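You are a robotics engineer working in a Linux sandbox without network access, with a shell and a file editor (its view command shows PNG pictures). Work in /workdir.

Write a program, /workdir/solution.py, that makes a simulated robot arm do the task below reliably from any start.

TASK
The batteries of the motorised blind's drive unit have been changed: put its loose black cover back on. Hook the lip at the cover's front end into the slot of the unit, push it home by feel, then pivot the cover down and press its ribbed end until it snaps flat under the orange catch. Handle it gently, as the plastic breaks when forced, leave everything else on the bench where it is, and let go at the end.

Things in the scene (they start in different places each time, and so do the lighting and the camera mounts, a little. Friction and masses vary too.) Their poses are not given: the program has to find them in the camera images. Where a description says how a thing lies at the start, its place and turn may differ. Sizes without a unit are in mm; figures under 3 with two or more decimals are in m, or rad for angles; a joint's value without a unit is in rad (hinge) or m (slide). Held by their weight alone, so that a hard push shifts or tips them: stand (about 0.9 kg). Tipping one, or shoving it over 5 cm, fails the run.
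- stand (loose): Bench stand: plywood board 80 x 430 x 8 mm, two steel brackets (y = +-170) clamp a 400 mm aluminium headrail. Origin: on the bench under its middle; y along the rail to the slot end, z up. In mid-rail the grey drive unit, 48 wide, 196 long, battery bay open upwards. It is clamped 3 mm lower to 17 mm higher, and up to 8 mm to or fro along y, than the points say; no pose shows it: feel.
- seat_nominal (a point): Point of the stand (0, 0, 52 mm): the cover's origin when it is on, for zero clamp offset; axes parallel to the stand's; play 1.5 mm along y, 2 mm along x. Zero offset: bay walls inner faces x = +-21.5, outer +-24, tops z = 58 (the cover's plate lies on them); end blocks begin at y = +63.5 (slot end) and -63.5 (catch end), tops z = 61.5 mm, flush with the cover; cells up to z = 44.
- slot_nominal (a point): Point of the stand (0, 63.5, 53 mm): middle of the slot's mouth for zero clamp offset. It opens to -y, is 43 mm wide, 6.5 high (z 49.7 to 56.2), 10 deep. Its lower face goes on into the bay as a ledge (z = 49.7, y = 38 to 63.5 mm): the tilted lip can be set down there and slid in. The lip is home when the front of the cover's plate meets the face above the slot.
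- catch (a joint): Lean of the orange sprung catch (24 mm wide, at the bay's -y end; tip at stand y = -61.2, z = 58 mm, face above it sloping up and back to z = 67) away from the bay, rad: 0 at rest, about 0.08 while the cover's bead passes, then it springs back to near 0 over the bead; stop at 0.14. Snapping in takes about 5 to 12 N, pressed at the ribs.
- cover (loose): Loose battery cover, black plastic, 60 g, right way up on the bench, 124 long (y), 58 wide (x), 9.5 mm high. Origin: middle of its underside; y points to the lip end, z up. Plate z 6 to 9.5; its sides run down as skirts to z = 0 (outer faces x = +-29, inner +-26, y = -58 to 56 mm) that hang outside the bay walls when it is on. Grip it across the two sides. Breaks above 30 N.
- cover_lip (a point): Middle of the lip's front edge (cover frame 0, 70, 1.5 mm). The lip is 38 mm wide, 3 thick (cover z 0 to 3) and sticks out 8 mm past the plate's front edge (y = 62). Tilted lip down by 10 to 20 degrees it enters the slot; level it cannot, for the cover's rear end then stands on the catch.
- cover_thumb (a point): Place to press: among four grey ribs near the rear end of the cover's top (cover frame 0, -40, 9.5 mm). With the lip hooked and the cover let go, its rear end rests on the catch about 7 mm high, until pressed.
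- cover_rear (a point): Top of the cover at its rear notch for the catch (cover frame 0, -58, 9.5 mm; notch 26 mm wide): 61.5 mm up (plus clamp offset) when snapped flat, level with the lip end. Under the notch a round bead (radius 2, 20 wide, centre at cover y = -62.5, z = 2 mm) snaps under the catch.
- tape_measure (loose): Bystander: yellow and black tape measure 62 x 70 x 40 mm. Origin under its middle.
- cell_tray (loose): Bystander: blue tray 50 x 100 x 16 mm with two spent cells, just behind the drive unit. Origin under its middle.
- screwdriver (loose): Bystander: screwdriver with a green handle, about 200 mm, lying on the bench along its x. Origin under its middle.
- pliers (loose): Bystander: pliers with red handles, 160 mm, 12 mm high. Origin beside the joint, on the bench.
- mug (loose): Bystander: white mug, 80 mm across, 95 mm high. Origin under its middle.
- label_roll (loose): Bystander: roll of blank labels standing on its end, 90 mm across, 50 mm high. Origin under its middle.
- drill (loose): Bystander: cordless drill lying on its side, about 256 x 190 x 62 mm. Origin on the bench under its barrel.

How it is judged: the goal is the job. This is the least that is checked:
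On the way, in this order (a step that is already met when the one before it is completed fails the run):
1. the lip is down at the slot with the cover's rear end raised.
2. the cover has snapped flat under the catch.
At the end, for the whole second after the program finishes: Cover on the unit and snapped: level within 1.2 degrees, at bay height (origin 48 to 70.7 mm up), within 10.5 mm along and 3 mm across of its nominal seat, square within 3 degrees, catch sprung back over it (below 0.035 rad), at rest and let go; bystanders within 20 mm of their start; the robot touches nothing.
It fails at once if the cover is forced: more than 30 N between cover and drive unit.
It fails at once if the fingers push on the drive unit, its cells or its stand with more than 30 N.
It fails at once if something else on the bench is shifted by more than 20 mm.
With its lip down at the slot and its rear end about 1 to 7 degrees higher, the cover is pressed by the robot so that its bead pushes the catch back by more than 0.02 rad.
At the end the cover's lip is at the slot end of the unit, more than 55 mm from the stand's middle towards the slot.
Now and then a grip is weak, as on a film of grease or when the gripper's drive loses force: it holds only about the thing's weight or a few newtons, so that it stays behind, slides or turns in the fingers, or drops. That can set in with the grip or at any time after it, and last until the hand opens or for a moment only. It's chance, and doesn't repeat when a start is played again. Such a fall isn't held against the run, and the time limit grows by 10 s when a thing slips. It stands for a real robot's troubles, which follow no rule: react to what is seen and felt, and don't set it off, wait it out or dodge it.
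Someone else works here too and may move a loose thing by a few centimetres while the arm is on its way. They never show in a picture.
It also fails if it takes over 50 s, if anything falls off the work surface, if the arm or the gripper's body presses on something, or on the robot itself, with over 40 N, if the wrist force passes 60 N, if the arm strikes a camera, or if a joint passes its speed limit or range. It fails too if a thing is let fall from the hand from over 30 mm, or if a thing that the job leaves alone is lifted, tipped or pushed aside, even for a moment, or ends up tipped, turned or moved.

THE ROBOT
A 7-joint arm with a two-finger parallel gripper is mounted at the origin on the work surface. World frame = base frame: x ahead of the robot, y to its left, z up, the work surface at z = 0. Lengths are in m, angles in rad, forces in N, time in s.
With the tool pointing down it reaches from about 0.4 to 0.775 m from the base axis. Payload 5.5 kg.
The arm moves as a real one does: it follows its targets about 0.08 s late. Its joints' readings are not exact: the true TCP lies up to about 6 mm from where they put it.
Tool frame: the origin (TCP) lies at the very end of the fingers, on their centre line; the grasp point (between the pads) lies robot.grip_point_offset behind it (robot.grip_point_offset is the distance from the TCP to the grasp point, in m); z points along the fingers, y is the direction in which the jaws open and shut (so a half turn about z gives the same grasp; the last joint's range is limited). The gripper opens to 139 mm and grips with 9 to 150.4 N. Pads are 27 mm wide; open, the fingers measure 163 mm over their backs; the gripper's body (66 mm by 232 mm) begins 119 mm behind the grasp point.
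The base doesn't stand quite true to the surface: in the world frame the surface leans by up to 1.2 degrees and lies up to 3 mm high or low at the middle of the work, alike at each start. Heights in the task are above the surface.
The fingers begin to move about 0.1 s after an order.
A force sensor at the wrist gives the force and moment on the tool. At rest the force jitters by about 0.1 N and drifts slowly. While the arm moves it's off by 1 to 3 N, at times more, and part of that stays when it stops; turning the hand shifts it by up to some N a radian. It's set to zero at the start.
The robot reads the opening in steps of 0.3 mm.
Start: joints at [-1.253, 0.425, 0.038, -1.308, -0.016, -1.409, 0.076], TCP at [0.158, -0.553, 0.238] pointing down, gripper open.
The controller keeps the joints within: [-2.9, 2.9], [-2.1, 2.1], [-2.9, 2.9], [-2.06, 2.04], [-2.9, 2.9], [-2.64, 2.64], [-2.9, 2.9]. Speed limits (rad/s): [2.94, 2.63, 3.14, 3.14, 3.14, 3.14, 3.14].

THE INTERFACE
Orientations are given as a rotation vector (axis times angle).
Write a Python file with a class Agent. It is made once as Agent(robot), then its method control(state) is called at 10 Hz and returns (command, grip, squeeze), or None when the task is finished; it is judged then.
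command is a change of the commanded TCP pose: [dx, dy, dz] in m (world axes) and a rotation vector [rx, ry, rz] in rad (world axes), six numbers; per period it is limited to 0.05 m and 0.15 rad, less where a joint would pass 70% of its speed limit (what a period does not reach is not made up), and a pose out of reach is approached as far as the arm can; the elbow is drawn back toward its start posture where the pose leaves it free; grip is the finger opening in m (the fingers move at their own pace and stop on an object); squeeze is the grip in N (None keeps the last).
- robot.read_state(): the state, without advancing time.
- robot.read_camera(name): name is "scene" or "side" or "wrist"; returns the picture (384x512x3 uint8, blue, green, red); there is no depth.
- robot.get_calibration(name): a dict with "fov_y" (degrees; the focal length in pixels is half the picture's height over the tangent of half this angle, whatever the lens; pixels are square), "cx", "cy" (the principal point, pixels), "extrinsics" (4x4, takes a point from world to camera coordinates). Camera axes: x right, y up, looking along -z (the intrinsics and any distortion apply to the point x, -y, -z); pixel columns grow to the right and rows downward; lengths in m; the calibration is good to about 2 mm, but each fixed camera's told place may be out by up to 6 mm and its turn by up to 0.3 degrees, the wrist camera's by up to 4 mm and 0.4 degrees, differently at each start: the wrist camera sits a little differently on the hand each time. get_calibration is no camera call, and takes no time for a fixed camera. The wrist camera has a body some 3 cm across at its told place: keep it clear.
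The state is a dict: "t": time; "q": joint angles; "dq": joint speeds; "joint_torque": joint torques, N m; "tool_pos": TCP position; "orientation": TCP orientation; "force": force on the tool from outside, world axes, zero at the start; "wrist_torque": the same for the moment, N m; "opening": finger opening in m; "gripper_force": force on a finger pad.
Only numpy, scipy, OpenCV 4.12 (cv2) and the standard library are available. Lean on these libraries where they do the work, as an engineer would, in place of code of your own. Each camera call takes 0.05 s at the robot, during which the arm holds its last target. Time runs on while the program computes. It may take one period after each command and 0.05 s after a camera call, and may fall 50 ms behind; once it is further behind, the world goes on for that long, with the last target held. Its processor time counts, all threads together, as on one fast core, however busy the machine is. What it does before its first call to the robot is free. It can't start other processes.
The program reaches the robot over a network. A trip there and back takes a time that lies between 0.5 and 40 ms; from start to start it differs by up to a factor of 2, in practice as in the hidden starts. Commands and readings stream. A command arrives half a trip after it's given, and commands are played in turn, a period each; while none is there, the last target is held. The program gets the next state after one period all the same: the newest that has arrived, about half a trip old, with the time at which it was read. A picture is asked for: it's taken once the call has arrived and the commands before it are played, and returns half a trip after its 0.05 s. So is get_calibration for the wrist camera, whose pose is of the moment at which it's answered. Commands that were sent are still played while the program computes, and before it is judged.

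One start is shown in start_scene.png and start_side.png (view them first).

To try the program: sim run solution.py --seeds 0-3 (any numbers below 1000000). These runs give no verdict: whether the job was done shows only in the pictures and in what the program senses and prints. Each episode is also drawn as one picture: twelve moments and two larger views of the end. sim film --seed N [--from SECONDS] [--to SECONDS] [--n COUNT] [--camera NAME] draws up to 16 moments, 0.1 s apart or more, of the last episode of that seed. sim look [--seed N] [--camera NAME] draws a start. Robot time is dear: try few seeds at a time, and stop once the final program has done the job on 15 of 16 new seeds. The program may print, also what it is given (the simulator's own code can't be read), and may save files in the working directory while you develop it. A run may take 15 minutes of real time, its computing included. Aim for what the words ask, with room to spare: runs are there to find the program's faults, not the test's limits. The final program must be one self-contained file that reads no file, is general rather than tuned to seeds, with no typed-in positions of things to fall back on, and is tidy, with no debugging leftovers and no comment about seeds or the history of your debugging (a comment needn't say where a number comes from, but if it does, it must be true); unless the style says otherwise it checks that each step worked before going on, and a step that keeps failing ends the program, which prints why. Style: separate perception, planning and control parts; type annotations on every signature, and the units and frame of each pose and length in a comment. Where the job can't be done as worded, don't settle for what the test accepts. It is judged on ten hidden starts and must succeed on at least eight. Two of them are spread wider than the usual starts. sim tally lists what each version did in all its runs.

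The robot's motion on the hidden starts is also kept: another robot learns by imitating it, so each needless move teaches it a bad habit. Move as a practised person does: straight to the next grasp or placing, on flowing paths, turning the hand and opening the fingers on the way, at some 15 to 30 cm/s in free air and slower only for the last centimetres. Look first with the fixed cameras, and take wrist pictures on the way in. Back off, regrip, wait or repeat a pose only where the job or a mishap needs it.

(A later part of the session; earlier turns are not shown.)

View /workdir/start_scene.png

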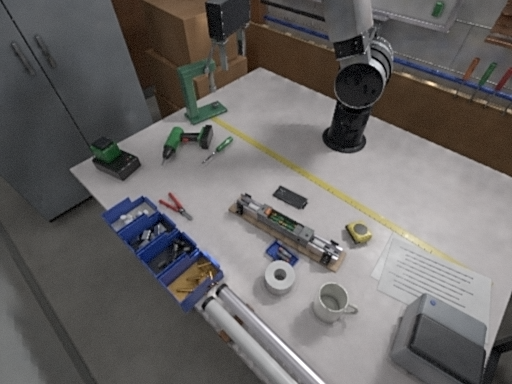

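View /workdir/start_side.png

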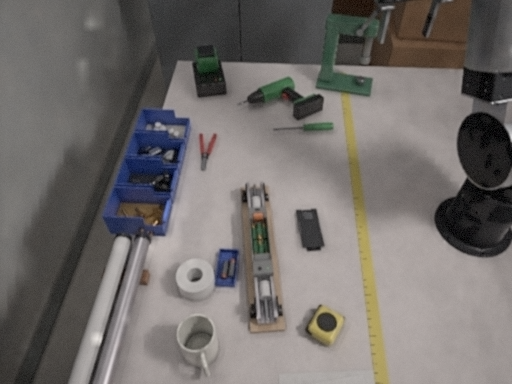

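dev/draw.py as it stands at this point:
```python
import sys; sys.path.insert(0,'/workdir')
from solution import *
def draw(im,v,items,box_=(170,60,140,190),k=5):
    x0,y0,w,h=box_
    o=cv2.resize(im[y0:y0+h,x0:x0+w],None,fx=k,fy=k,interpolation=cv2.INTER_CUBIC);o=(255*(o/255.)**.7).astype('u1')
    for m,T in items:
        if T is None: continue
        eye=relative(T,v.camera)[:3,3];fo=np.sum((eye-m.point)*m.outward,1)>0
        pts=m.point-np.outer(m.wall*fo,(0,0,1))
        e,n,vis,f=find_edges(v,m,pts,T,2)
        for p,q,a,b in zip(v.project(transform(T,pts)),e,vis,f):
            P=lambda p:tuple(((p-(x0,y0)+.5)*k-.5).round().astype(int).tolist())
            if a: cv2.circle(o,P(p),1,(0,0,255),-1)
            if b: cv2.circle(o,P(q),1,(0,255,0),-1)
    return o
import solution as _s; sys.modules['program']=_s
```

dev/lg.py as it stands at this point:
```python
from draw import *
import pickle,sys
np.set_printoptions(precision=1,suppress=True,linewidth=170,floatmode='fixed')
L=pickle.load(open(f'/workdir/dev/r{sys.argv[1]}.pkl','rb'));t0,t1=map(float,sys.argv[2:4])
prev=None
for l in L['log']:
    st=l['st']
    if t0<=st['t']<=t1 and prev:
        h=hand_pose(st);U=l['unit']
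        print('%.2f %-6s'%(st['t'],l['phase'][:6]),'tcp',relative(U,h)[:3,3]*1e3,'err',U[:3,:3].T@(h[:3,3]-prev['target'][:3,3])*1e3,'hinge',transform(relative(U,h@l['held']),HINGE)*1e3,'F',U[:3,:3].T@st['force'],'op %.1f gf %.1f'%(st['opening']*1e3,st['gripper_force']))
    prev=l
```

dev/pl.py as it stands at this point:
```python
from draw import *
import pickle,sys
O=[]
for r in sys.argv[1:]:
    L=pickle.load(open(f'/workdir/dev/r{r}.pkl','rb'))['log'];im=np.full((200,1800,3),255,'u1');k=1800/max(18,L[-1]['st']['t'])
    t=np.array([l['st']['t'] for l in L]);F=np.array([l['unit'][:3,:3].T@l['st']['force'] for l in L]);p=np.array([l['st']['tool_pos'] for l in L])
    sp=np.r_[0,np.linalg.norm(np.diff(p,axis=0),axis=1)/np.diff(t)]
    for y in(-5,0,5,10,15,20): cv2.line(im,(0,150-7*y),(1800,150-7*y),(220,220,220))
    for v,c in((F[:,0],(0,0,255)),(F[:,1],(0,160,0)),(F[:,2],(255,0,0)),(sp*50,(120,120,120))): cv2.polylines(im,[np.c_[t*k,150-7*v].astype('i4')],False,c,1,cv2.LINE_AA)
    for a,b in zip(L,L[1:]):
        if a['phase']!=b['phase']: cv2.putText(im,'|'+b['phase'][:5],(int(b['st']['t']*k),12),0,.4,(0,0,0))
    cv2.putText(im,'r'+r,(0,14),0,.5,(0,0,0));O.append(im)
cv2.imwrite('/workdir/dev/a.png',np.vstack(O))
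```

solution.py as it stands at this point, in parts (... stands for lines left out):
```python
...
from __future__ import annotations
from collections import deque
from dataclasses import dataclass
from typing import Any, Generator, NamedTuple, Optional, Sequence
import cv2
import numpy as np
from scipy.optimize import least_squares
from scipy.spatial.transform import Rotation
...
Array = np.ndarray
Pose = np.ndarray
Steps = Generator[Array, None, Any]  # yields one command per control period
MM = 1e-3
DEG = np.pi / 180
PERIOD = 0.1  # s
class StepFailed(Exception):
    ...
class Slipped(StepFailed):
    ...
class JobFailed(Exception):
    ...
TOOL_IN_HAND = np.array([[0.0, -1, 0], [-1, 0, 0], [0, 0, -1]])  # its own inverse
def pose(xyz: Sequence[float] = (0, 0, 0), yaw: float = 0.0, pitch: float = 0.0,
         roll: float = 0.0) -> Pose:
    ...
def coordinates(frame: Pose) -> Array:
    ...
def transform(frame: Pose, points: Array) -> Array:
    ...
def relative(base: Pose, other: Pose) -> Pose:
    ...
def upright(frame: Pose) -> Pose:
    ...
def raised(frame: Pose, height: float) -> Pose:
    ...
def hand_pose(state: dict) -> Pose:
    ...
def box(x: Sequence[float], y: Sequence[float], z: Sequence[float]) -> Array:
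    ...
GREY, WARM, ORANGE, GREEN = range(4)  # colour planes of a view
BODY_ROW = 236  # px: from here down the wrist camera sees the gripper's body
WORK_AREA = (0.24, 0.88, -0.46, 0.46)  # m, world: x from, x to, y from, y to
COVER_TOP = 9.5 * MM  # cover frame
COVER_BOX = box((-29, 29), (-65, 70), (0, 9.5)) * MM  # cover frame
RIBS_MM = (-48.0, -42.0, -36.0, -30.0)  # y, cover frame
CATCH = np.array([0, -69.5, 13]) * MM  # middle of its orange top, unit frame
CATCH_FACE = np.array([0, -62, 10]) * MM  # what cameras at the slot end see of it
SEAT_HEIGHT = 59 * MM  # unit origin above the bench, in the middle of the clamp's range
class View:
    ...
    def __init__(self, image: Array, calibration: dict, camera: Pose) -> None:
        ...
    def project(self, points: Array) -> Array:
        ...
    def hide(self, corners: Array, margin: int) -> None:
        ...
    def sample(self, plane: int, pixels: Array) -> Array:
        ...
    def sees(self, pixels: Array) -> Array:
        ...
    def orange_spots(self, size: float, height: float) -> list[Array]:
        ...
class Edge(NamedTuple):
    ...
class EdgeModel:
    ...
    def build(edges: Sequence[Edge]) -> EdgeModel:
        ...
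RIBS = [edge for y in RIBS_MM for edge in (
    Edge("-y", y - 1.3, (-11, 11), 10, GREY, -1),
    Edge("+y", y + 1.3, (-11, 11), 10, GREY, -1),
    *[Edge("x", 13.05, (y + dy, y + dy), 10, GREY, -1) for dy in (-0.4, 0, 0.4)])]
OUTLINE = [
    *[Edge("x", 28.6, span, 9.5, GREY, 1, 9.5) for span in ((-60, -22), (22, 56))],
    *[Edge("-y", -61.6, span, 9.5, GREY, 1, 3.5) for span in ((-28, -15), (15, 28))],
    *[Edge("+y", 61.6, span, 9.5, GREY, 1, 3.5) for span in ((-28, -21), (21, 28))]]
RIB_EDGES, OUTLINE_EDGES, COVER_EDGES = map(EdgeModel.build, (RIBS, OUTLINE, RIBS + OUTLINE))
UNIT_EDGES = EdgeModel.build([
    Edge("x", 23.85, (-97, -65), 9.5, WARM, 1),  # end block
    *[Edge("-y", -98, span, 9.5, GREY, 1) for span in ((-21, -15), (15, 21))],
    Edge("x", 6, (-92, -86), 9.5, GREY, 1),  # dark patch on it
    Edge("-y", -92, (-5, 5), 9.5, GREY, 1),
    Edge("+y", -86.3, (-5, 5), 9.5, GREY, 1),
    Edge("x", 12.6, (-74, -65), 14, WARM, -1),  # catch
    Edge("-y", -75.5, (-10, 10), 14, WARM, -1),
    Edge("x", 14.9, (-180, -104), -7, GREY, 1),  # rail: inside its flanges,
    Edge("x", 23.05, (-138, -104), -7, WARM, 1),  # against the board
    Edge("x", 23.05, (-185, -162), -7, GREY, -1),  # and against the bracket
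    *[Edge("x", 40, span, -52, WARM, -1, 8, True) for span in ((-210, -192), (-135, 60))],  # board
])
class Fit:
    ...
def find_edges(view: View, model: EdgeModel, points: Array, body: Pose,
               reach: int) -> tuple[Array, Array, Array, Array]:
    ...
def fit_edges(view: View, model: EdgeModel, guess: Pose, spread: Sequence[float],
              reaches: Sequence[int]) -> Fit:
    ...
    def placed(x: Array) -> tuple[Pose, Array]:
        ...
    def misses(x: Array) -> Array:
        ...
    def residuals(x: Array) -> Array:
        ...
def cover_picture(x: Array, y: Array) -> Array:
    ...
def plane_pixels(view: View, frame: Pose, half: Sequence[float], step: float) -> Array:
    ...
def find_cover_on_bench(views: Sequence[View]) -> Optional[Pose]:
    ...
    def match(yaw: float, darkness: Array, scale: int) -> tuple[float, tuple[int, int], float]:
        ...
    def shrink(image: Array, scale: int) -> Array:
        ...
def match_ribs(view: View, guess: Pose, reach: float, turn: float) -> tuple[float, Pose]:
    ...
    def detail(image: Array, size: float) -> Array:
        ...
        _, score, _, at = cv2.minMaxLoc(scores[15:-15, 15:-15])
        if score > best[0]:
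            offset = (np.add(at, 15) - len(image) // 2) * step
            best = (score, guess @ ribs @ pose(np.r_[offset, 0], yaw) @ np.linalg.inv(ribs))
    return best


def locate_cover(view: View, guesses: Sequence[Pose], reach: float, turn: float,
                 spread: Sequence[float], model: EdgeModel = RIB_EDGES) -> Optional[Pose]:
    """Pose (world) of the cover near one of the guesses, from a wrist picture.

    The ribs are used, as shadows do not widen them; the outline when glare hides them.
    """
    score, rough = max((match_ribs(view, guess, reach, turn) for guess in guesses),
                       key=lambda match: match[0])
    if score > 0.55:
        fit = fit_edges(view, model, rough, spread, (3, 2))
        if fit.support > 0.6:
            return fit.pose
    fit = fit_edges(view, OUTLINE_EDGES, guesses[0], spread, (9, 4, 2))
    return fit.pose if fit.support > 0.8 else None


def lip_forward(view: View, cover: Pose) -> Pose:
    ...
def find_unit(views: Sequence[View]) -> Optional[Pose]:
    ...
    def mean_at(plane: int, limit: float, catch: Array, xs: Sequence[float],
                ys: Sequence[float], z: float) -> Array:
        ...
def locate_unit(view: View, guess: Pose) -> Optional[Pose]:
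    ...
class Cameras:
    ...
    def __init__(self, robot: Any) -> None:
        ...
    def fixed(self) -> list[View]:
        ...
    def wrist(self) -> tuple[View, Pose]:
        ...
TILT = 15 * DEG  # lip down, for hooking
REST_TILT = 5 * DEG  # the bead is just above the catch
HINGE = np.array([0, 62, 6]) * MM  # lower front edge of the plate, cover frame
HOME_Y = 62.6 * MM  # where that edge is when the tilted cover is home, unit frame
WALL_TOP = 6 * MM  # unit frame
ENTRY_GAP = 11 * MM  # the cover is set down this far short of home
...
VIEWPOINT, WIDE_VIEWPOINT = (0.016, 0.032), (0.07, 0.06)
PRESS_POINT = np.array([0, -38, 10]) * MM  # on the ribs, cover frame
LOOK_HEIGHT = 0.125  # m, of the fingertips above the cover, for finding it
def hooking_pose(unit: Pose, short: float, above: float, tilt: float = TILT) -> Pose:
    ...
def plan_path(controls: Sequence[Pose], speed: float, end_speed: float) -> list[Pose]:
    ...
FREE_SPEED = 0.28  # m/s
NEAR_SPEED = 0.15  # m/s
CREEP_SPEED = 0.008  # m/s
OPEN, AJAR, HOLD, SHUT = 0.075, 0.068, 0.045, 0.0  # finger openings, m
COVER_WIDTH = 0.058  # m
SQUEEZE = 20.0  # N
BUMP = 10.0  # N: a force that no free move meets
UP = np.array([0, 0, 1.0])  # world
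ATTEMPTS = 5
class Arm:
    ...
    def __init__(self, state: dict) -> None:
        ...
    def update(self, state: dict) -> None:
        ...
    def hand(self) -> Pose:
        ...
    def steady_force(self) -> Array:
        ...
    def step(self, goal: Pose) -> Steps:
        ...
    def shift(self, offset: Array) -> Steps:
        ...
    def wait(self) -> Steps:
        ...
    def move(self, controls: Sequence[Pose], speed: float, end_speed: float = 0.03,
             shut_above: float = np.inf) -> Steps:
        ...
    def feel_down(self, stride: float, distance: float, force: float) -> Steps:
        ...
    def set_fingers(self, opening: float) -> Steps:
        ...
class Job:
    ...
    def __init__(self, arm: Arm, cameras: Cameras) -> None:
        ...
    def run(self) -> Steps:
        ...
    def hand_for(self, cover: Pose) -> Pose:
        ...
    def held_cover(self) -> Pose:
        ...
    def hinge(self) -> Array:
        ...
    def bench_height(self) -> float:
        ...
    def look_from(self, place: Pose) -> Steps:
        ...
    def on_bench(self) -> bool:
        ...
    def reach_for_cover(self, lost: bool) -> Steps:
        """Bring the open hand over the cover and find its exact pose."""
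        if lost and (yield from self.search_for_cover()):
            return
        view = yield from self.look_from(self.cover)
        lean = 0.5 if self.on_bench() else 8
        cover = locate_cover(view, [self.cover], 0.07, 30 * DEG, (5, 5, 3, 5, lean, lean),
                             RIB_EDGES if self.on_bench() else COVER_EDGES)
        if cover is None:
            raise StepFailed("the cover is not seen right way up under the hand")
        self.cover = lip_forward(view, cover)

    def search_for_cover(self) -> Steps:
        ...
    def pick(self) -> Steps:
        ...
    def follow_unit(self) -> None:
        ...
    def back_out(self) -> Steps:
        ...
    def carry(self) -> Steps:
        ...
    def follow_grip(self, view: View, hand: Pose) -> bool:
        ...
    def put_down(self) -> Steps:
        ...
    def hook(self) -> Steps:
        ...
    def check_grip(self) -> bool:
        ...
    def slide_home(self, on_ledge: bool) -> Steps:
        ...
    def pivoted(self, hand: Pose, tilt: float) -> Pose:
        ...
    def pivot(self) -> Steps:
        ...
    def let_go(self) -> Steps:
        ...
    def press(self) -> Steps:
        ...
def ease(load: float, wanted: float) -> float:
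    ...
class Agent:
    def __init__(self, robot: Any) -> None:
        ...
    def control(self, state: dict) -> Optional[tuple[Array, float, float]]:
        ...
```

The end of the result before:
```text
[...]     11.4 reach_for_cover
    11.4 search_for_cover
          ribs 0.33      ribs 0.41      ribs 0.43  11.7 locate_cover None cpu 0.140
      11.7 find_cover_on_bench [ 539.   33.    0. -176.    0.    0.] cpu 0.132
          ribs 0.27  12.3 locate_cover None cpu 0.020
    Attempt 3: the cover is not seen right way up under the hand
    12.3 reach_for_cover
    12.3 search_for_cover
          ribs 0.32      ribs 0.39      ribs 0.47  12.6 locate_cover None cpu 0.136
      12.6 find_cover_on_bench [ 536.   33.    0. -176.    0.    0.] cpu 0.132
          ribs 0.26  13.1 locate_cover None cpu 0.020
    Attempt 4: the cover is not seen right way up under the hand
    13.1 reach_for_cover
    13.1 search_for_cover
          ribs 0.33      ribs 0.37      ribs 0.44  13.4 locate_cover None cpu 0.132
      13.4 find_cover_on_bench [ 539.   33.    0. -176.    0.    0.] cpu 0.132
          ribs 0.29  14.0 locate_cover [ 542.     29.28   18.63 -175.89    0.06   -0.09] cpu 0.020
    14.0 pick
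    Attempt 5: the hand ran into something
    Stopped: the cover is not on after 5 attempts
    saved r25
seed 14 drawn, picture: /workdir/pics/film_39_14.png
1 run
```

```bash
cd /workdir; cat > dev/full.py <<'E'
from draw import *
import pickle,sys
O=[]
for a in sys.argv[1:]:
    r,t=a.split(':');L=pickle.load(open(f'/workdir/dev/r{r}.pkl','rb'))
    i,p=min(((i,p) for i,p in enumerate(L['pics']) if p['cal']['fov_y']>69),key=lambda q:abs(q[1]['t']-float(t)))
    v=View(p['im'],p['cal'],p['cam']);it=[(COVER_EDGES if n=='locate_cover' else UNIT_EDGES,T) for j,n,_,T in L['ev'] if j==i and n.startswith('locate')]
    o=draw(p['im'],v,it[-1:],(160,80,160,170),3);cv2.putText(o,a,(2,14),0,.5,(255,0,0));O.append(o)
while len(O)%4:O.append(0*o)
cv2.imwrite('/workdir/dev/a.png',np.vstack([np.hstack(O[i:i+4]) for i in range(0,len(O),4)]))
E
python3 dev/full.py 25:7.9 25:11.4 23:8.3 23:13.9 23:18.3 23:19.3 23:20.7 23:29.3 24:10.1 24:14.5 24:15.5 24:17.7; python3 dev/lg.py 23 9 13 | cut -c1-130 | awk 'NR%2==0';  python3 dev/lg.py 23 17.5 28.3 | cut -c1-130| awk 'NR%2==0'; sim film --seed 14 --from 6.6 --to 7.7 --n 12 --camera side
```

View /workdir/dev/a.png

```text
9.18 pick   tcp [-4.3 17.3 56.0] err [-1.2  1.3 13.9] hinge [-4.8 77.7 70.1] F [-0.9 -2.1 -1.7] op 74.9 gf 0.0
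9.38 pick   tcp [-4.1 17.9 34.6] err [-0.9  1.9  3.6] hinge [-4.6 78.1 49.5] F [-0.3  0.6 -1.6] op 74.9 gf 0.0
9.58 pick   tcp [-3.1 17.2 29.5] err [0.1 1.2 1.7] hinge [-3.6 77.4 44.4] F [ 0.1  0.2 -0.1] op 74.9 gf 0.0
9.78 pick   tcp [-2.9 16.1 28.4] err [0.3 0.1 1.6] hinge [-3.4 76.3 43.3] F [0.0 0.1 0.1] op 74.9 gf 0.0
9.98 pick   tcp [-3.1 15.5 27.1] err [ 0.1 -0.5  1.2] hinge [-3.5 75.7 42.0] F [-0.2  0.2  0.2] op 74.9 gf 0.0
10.18 pick   tcp [-3.1 14.9 25.9] err [ 0.1 -1.1  1.1] hinge [-3.4 75.1 40.8] F [-0.1  0.2  0.1] op 74.9 gf 0.0
10.38 pick   tcp [-3.2 15.0 24.9] err [-0.0 -1.0  1.0] hinge [-3.5 75.2 39.8] F [-0.1  0.2  0.2] op 74.9 gf 0.0
10.58 pick   tcp [-3.2 15.5 23.9] err [-0.0 -0.6  1.1] hinge [-3.6 75.7 38.8] F [-0.0  0.1  0.0] op 74.9 gf 0.0
10.78 pick   tcp [-3.2 15.6 22.9] err [-0.0 -0.4  1.0] hinge [-3.6 75.8 37.8] F [-0.1 -0.0  0.2] op 74.9 gf 0.0
10.98 pick   tcp [-3.2 15.6 21.8] err [-0.1 -0.4  1.0] hinge [-3.6 75.8 36.7] F [-0.0  0.1  0.4] op 74.9 gf 0.0
11.18 pick   tcp [-3.2 15.6 20.9] err [-0.0 -0.4  1.0] hinge [-3.6 75.8 35.8] F [-0.2 -0.2 -0.1] op 74.9 gf 0.0
11.38 pick   tcp [-3.2 15.6 19.9] err [-0.1 -0.4  1.0] hinge [-3.6 75.8 34.8] F [-0.4  0.3  0.0] op 74.9 gf 0.0
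11.58 pick   tcp [-3.2 15.7 18.9] err [-0.0 -0.4  1.0] hinge [-3.6 75.8 33.8] F [-0.2  0.2  0.5] op 74.9 gf 0.0
11.78 pick   tcp [-3.2 15.6 17.9] err [-0.0 -0.4  1.0] hinge [-3.6 75.8 32.8] F [-0.2  0.3  0.1] op 74.9 gf 0.0
11.98 pick   tcp [-3.2 15.6 16.9] err [-0.0 -0.4  1.0] hinge [-3.6 75.8 31.8] F [-0.1  0.1  0.1] op 74.9 gf 0.0
12.18 pick   tcp [-3.2 15.6 15.9] err [-0.0 -0.4  1.0] hinge [-3.6 75.8 30.8] F [-0.2  0.2  0.1] op 74.9 gf 0.0
12.38 pick   tcp [-3.2 15.6 14.9] err [-0.0 -0.4  1.1] hinge [-3.6 75.8 29.8] F [-0.2  0.1 -0.0] op 74.9 gf 0.0
12.58 pick   tcp [-3.3 15.6 14.4] err [-0.1 -0.4  0.5] hinge [-3.7 75.8 29.3] F [-0.8  0.7 -0.3] op 59.1 gf 0.2
12.78 search tcp [-3.5 15.4 14.5] err [-0.4 -0.6  0.6] hinge [-3.9 75.6 29.4] F [-10.8   0.5  26.0] op 50.5 gf 22.2
12.98 search tcp [-3.5 15.5 14.3] err [-0.3 -0.6  0.5] hinge [-3.8 75.6 29.2] F [0.1 0.6 0.0] op 66.0 gf 0.0
17.64 pick   tcp [-0.9 13.8 11.8] err [-0.1 -0.4  1.0] hinge [-0.8 75.3 20.0] F [-0.3  0.1  0.2] op 74.9 gf 0.0
17.84 pick   tcp [-0.9 13.9 10.8] err [-0.1 -0.4  1.0] hinge [-0.8 75.3 18.9] F [-0.5  0.1  0.1] op 74.9 gf 0.0
18.04 pick   tcp [-0.9 13.8  9.9] err [-0.1 -0.4  0.6] hinge [-0.8 75.3 18.0] F [-0.4  0.1  0.1] op 74.9 gf 0.0
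18.24 pick   tcp [-0.9 13.9  9.8] err [-0.1 -0.4  0.5] hinge [-0.9 75.3 18.0] F [-0.2  0.2  0.2] op 57.7 gf 20.0
18.51 back_o tcp [-1.2 13.9 10.0] err [-0.3 -0.4 -4.4] hinge [-0.6 75.8 18.7] F [ 0.2  0.3 -1.8] op 57.7 gf 20.0
18.71 back_o tcp [-2.6 12.9 29.0] err [ -1.8  -1.6 -17.5] hinge [-1.8 74.8 37.4] F [ 0.7 -0.8 -1.3] op 57.7 gf 20.0
18.91 back_o tcp [ 2.4  8.9 61.0] err [ 2.7 -7.3  8.3] hinge [ 3.3 71.4 61.4] F [-0.3 -1.1  3.9] op 57.7 gf 20.0
19.11 back_o tcp [-0.2 21.9 50.7] err [-0.1  4.9  0.8] hinge [-0.6 83.9 42.3] F [-0.6  2.4 -0.8] op 57.7 gf 20.0
19.31 hook   tcp [-6.6 21.7 45.4] err [-0.1  1.2  0.2] hinge [-5.2 83.2 34.2] F [ 0.1  0.7 -0.5] op 57.7 gf 20.0
19.57 hook   tcp [-4.7 13.6 45.6] err [-1.3  8.0  3.5] hinge [-3.4 75.2 34.3] F [-0.4  1.0  0.3] op 57.7 gf 20.0
19.77 hook   tcp [-0.5 -7.9 37.4] err [-0.2  1.0  8.1] hinge [ 0.1 53.6 25.9] F [-0.3 -2.4 -0.0] op 57.7 gf 20.0
19.98 hook   tcp [ -0.6 -11.6  25.4] err [-0.5 -1.8  2.0] hinge [-0.4 49.9 14.0] F [ 0.0  0.4 -0.9] op 57.7 gf 20.0
20.18 hook   tcp [ -0.1 -10.6  22.9] err [ 0.0 -0.7  1.4] hinge [ 0.0 50.9 11.4] F [-0.2  0.1 -0.2] op 57.7 gf 20.0
20.38 hook   tcp [  0.1 -10.3  21.4] err [ 0.2 -0.4  1.7] hinge [ 0.1 51.2  9.9] F [-0.3  0.1 -0.4] op 57.7 gf 20.0
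20.57 hook   tcp [ -0.0 -10.4  19.3] err [ 0.1 -0.5  1.5] hinge [ 0.0 51.1  7.9] F [-0.1  0.3 -0.2] op 58.0 gf 4.6
20.83 slide_ tcp [ -0.1 -10.4  17.7] err [ 0.0 -2.1  0.8] hinge [-0.1 53.7 14.1] F [-0.2 -1.0  2.8] op 57.7 gf 20.0
21.03 slide_ tcp [ 0.1 -7.4 17.7] err [ 0.2 -2.3  0.4] hinge [ 0.1 56.7 14.1] F [-0.0 -0.4  3.0] op 57.7 gf 20.0
21.23 slide_ tcp [-0.1 -4.3 18.2] err [-0.0 -1.4  0.5] hinge [-0.1 59.9 14.5] F [-0.4 -0.2  1.9] op 57.7 gf 20.0
21.43 slide_ tcp [-0.1 -2.8 18.4] err [-0.0 -1.1  0.6] hinge [-0.1 61.4 14.7] F [-0.1 -0.1  1.5] op 57.7 gf 20.0
21.63 slide_ tcp [-0.1 -1.5 18.4] err [-0.0 -1.0  0.6] hinge [-0.1 62.6 14.8] F [-0.5 -0.5  1.4] op 57.7 gf 20.0
21.83 pivot  tcp [-0.2 -0.3  9.6] err [-0.1 -1.0  0.6] hinge [-0.2 63.8  6.0] F [-0.2 -2.5  1.5] op 57.7 gf 20.0
22.09 pivot  tcp [-0.6 -0.4  9.3] err [-0.4  0.6  0.3] hinge [-0.6 63.7  5.8] F [ 0.5 -0.3  1.7] op 57.7 gf 20.0
22.29 pivot  tcp [-0.5 -0.6  8.5] err [-0.4  0.1  0.1] hinge [-0.5 63.6  5.5] F [-0.8 -0.3  2.2] op 57.7 gf 20.0
22.49 pivot  tcp [-0.2 -0.8  8.3] err [-0.1 -0.4  0.8] hinge [-0.3 63.4  6.2] F [-0.5  0.1  0.7] op 57.7 gf 20.0
22.69 pivot  tcp [-0.2 -0.9  7.8] err [-0.1 -0.7  0.8] hinge [-0.2 63.4  6.3] F [-0.4 -0.1  0.3] op 57.7 gf 20.0
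22.89 let_go tcp [-0.1 -0.8  7.6] err [-0.0 -0.7  0.7] hinge [-0.1 63.4  6.4] F [-0.3 -0.6  0.6] op 57.7 gf 20.0
23.16 press  tcp [-0.2 -0.4  7.8] err [-0.1  0.0 -3.4] hinge [-0.3 63.8  6.6] F [-0.3  0.2 -0.9] op 68.0 gf 0.0
23.36 press  tcp [-0.6 -2.1 20.1] err [-0.3  8.8 -5.8] hinge [-0.9 62.2 21.2] F [0.2 2.5 0.5] op 68.0 gf 0.0
23.56 press  tcp [  0.8 -19.2  29.9] err [1.2 5.4 3.7] hinge [ 1.0 44.7 36.3] F [0.7 0.1 1.0] op 24.4 gf 0.0
23.76 press  tcp [ -0.7 -34.3  24.7] err [-0.0  1.2  7.1] hinge [ 0.0 28.9 36.3] F [-0.6 -1.4 -0.0] op 0.6 gf 0.0
23.96 press  tcp [ -0.1 -39.9  16.8] err [ 0.6 -2.9  4.5] hinge [ 0.8 22.9 30.3] F [-0.5 -0.7 -0.1] op 0.6 gf 0.0
24.16 press  tcp [ -0.7 -36.8  11.9] err [0.0 0.3 1.3] hinge [-0.1 26.0 25.7] F [-0.5  0.3  0.2] op 0.6 gf 0.0
24.36 press  tcp [ -0.5 -36.5  11.0] err [0.2 0.6 1.2] hinge [ 0.0 26.3 24.7] F [-0.1  0.1  0.4] op 0.6 gf 0.0
24.56 press  tcp [ -0.6 -36.4  10.0] err [0.1 0.7 1.0] hinge [-0.1 26.4 23.7] F [-0.2  0.1  0.3] op 0.6 gf 0.0
24.76 press  tcp [ -0.7 -36.4   9.2] err [0.1 0.6 0.9] hinge [-0.1 26.3 22.9] F [-0.1  0.3  0.4] op 0.6 gf 0.0
24.96 press  tcp [ -0.6 -36.8   8.5] err [0.1 0.3 0.9] hinge [-0.1 26.0 22.2] F [-0.1  0.4  0.1] op 0.6 gf 0.0
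25.16 press  tcp [ -0.8 -37.3   7.8] err [-0.0 -0.2  0.8] hinge [-0.1 25.5 21.5] F [-0.2  0.3  0.2] op 0.6 gf 0.0
25.36 press  tcp [ -0.7 -37.4   7.2] err [ 0.0 -0.3  1.0] hinge [-0.1 25.4 20.9] F [-0.3  0.3  1.2] op 0.6 gf 0.6
25.56 press  tcp [ -0.8 -37.4   6.4] err [-0.0 -0.4  0.9] hinge [-0.1 25.3 20.2] F [-0.4  0.7  1.8] op 0.6 gf 0.7
25.76 press  tcp [ -0.7 -37.5   5.7] err [ 0.0 -0.4  0.9] hinge [-0.1 25.3 19.5] F [-0.4  0.7  1.7] op 0.6 gf 0.8
25.96 press  tcp [ -0.8 -37.5   5.0] err [-0.0 -0.5  0.9] hinge [-0.1 25.3 18.7] F [-0.4  1.2  2.6] op 0.6 gf 1.2
26.16 press  tcp [ -0.8 -37.5   4.3] err [-0.1 -0.5  0.9] hinge [-0.2 25.2 18.0] F [0.1 1.0 1.6] op 0.6 gf 0.6
26.36 press  tcp [ -0.9 -37.7   3.5] err [-0.1 -0.6  0.8] hinge [-0.2 25.1 17.2] F [-0.3  0.4  0.6] op 0.6 gf 0.2
26.56 press  tcp [ -0.9 -37.7   2.9] err [-0.1 -0.6  0.9] hinge [-0.2 25.1 16.6] F [-0.0  0.3  0.5] op 0.6 gf 0.2
26.76 press  tcp [ -0.8 -37.8   2.2] err [-0.1 -0.7  0.9] hinge [-0.2 25.0 15.9] F [-0.2  0.1  0.2] op 0.6 gf 0.0
26.96 press  tcp [ -0.8 -37.8   1.5] err [-0.1 -0.7  0.9] hinge [-0.2 25.0 15.2] F [-0.3  0.1  0.3] op 0.6 gf 0.0
27.16 press  tcp [ -0.8 -37.8   0.8] err [-0.0 -0.7  0.9] hinge [-0.1 25.0 14.5] F [-0.2  0.2  0.4] op 0.6 gf 0.0
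27.36 press  tcp [ -0.8 -37.5   0.1] err [-0.0 -0.5  0.9] hinge [-0.2 25.2 13.8] F [-0.1  0.3  0.1] op 0.6 gf 0.0
27.56 press  tcp [ -0.8 -37.5  -0.2] err [-0.0 -0.5 -2.9] hinge [-0.1 25.3 13.5] F [0.1 0.4 3.0] op 0.6 gf 1.7
27.76 press  tcp [ -2.1 -37.1  13.7] err [ -1.5  -0.0 -12.5] hinge [-1.5 25.6 27.4] F [-0.9  1.1 -1.0] op 0.6 gf 0.0
27.96 press  tcp [  0.4 -37.3  41.7] err [ 1.0 -0.2 -3.5] hinge [ 1.0 25.5 55.4] F [-0.7 -0.5  2.7] op 0.6 gf 0.0
28.16 search tcp [ -0.2 -37.5  49.9] err [ 0.3 -0.4  1.1] hinge [ 0.4 25.2 63.6] F [-0.2  0.1  0.3] op 0.6 gf 0.0
picture: /workdir/pics/part_0_14.png
```

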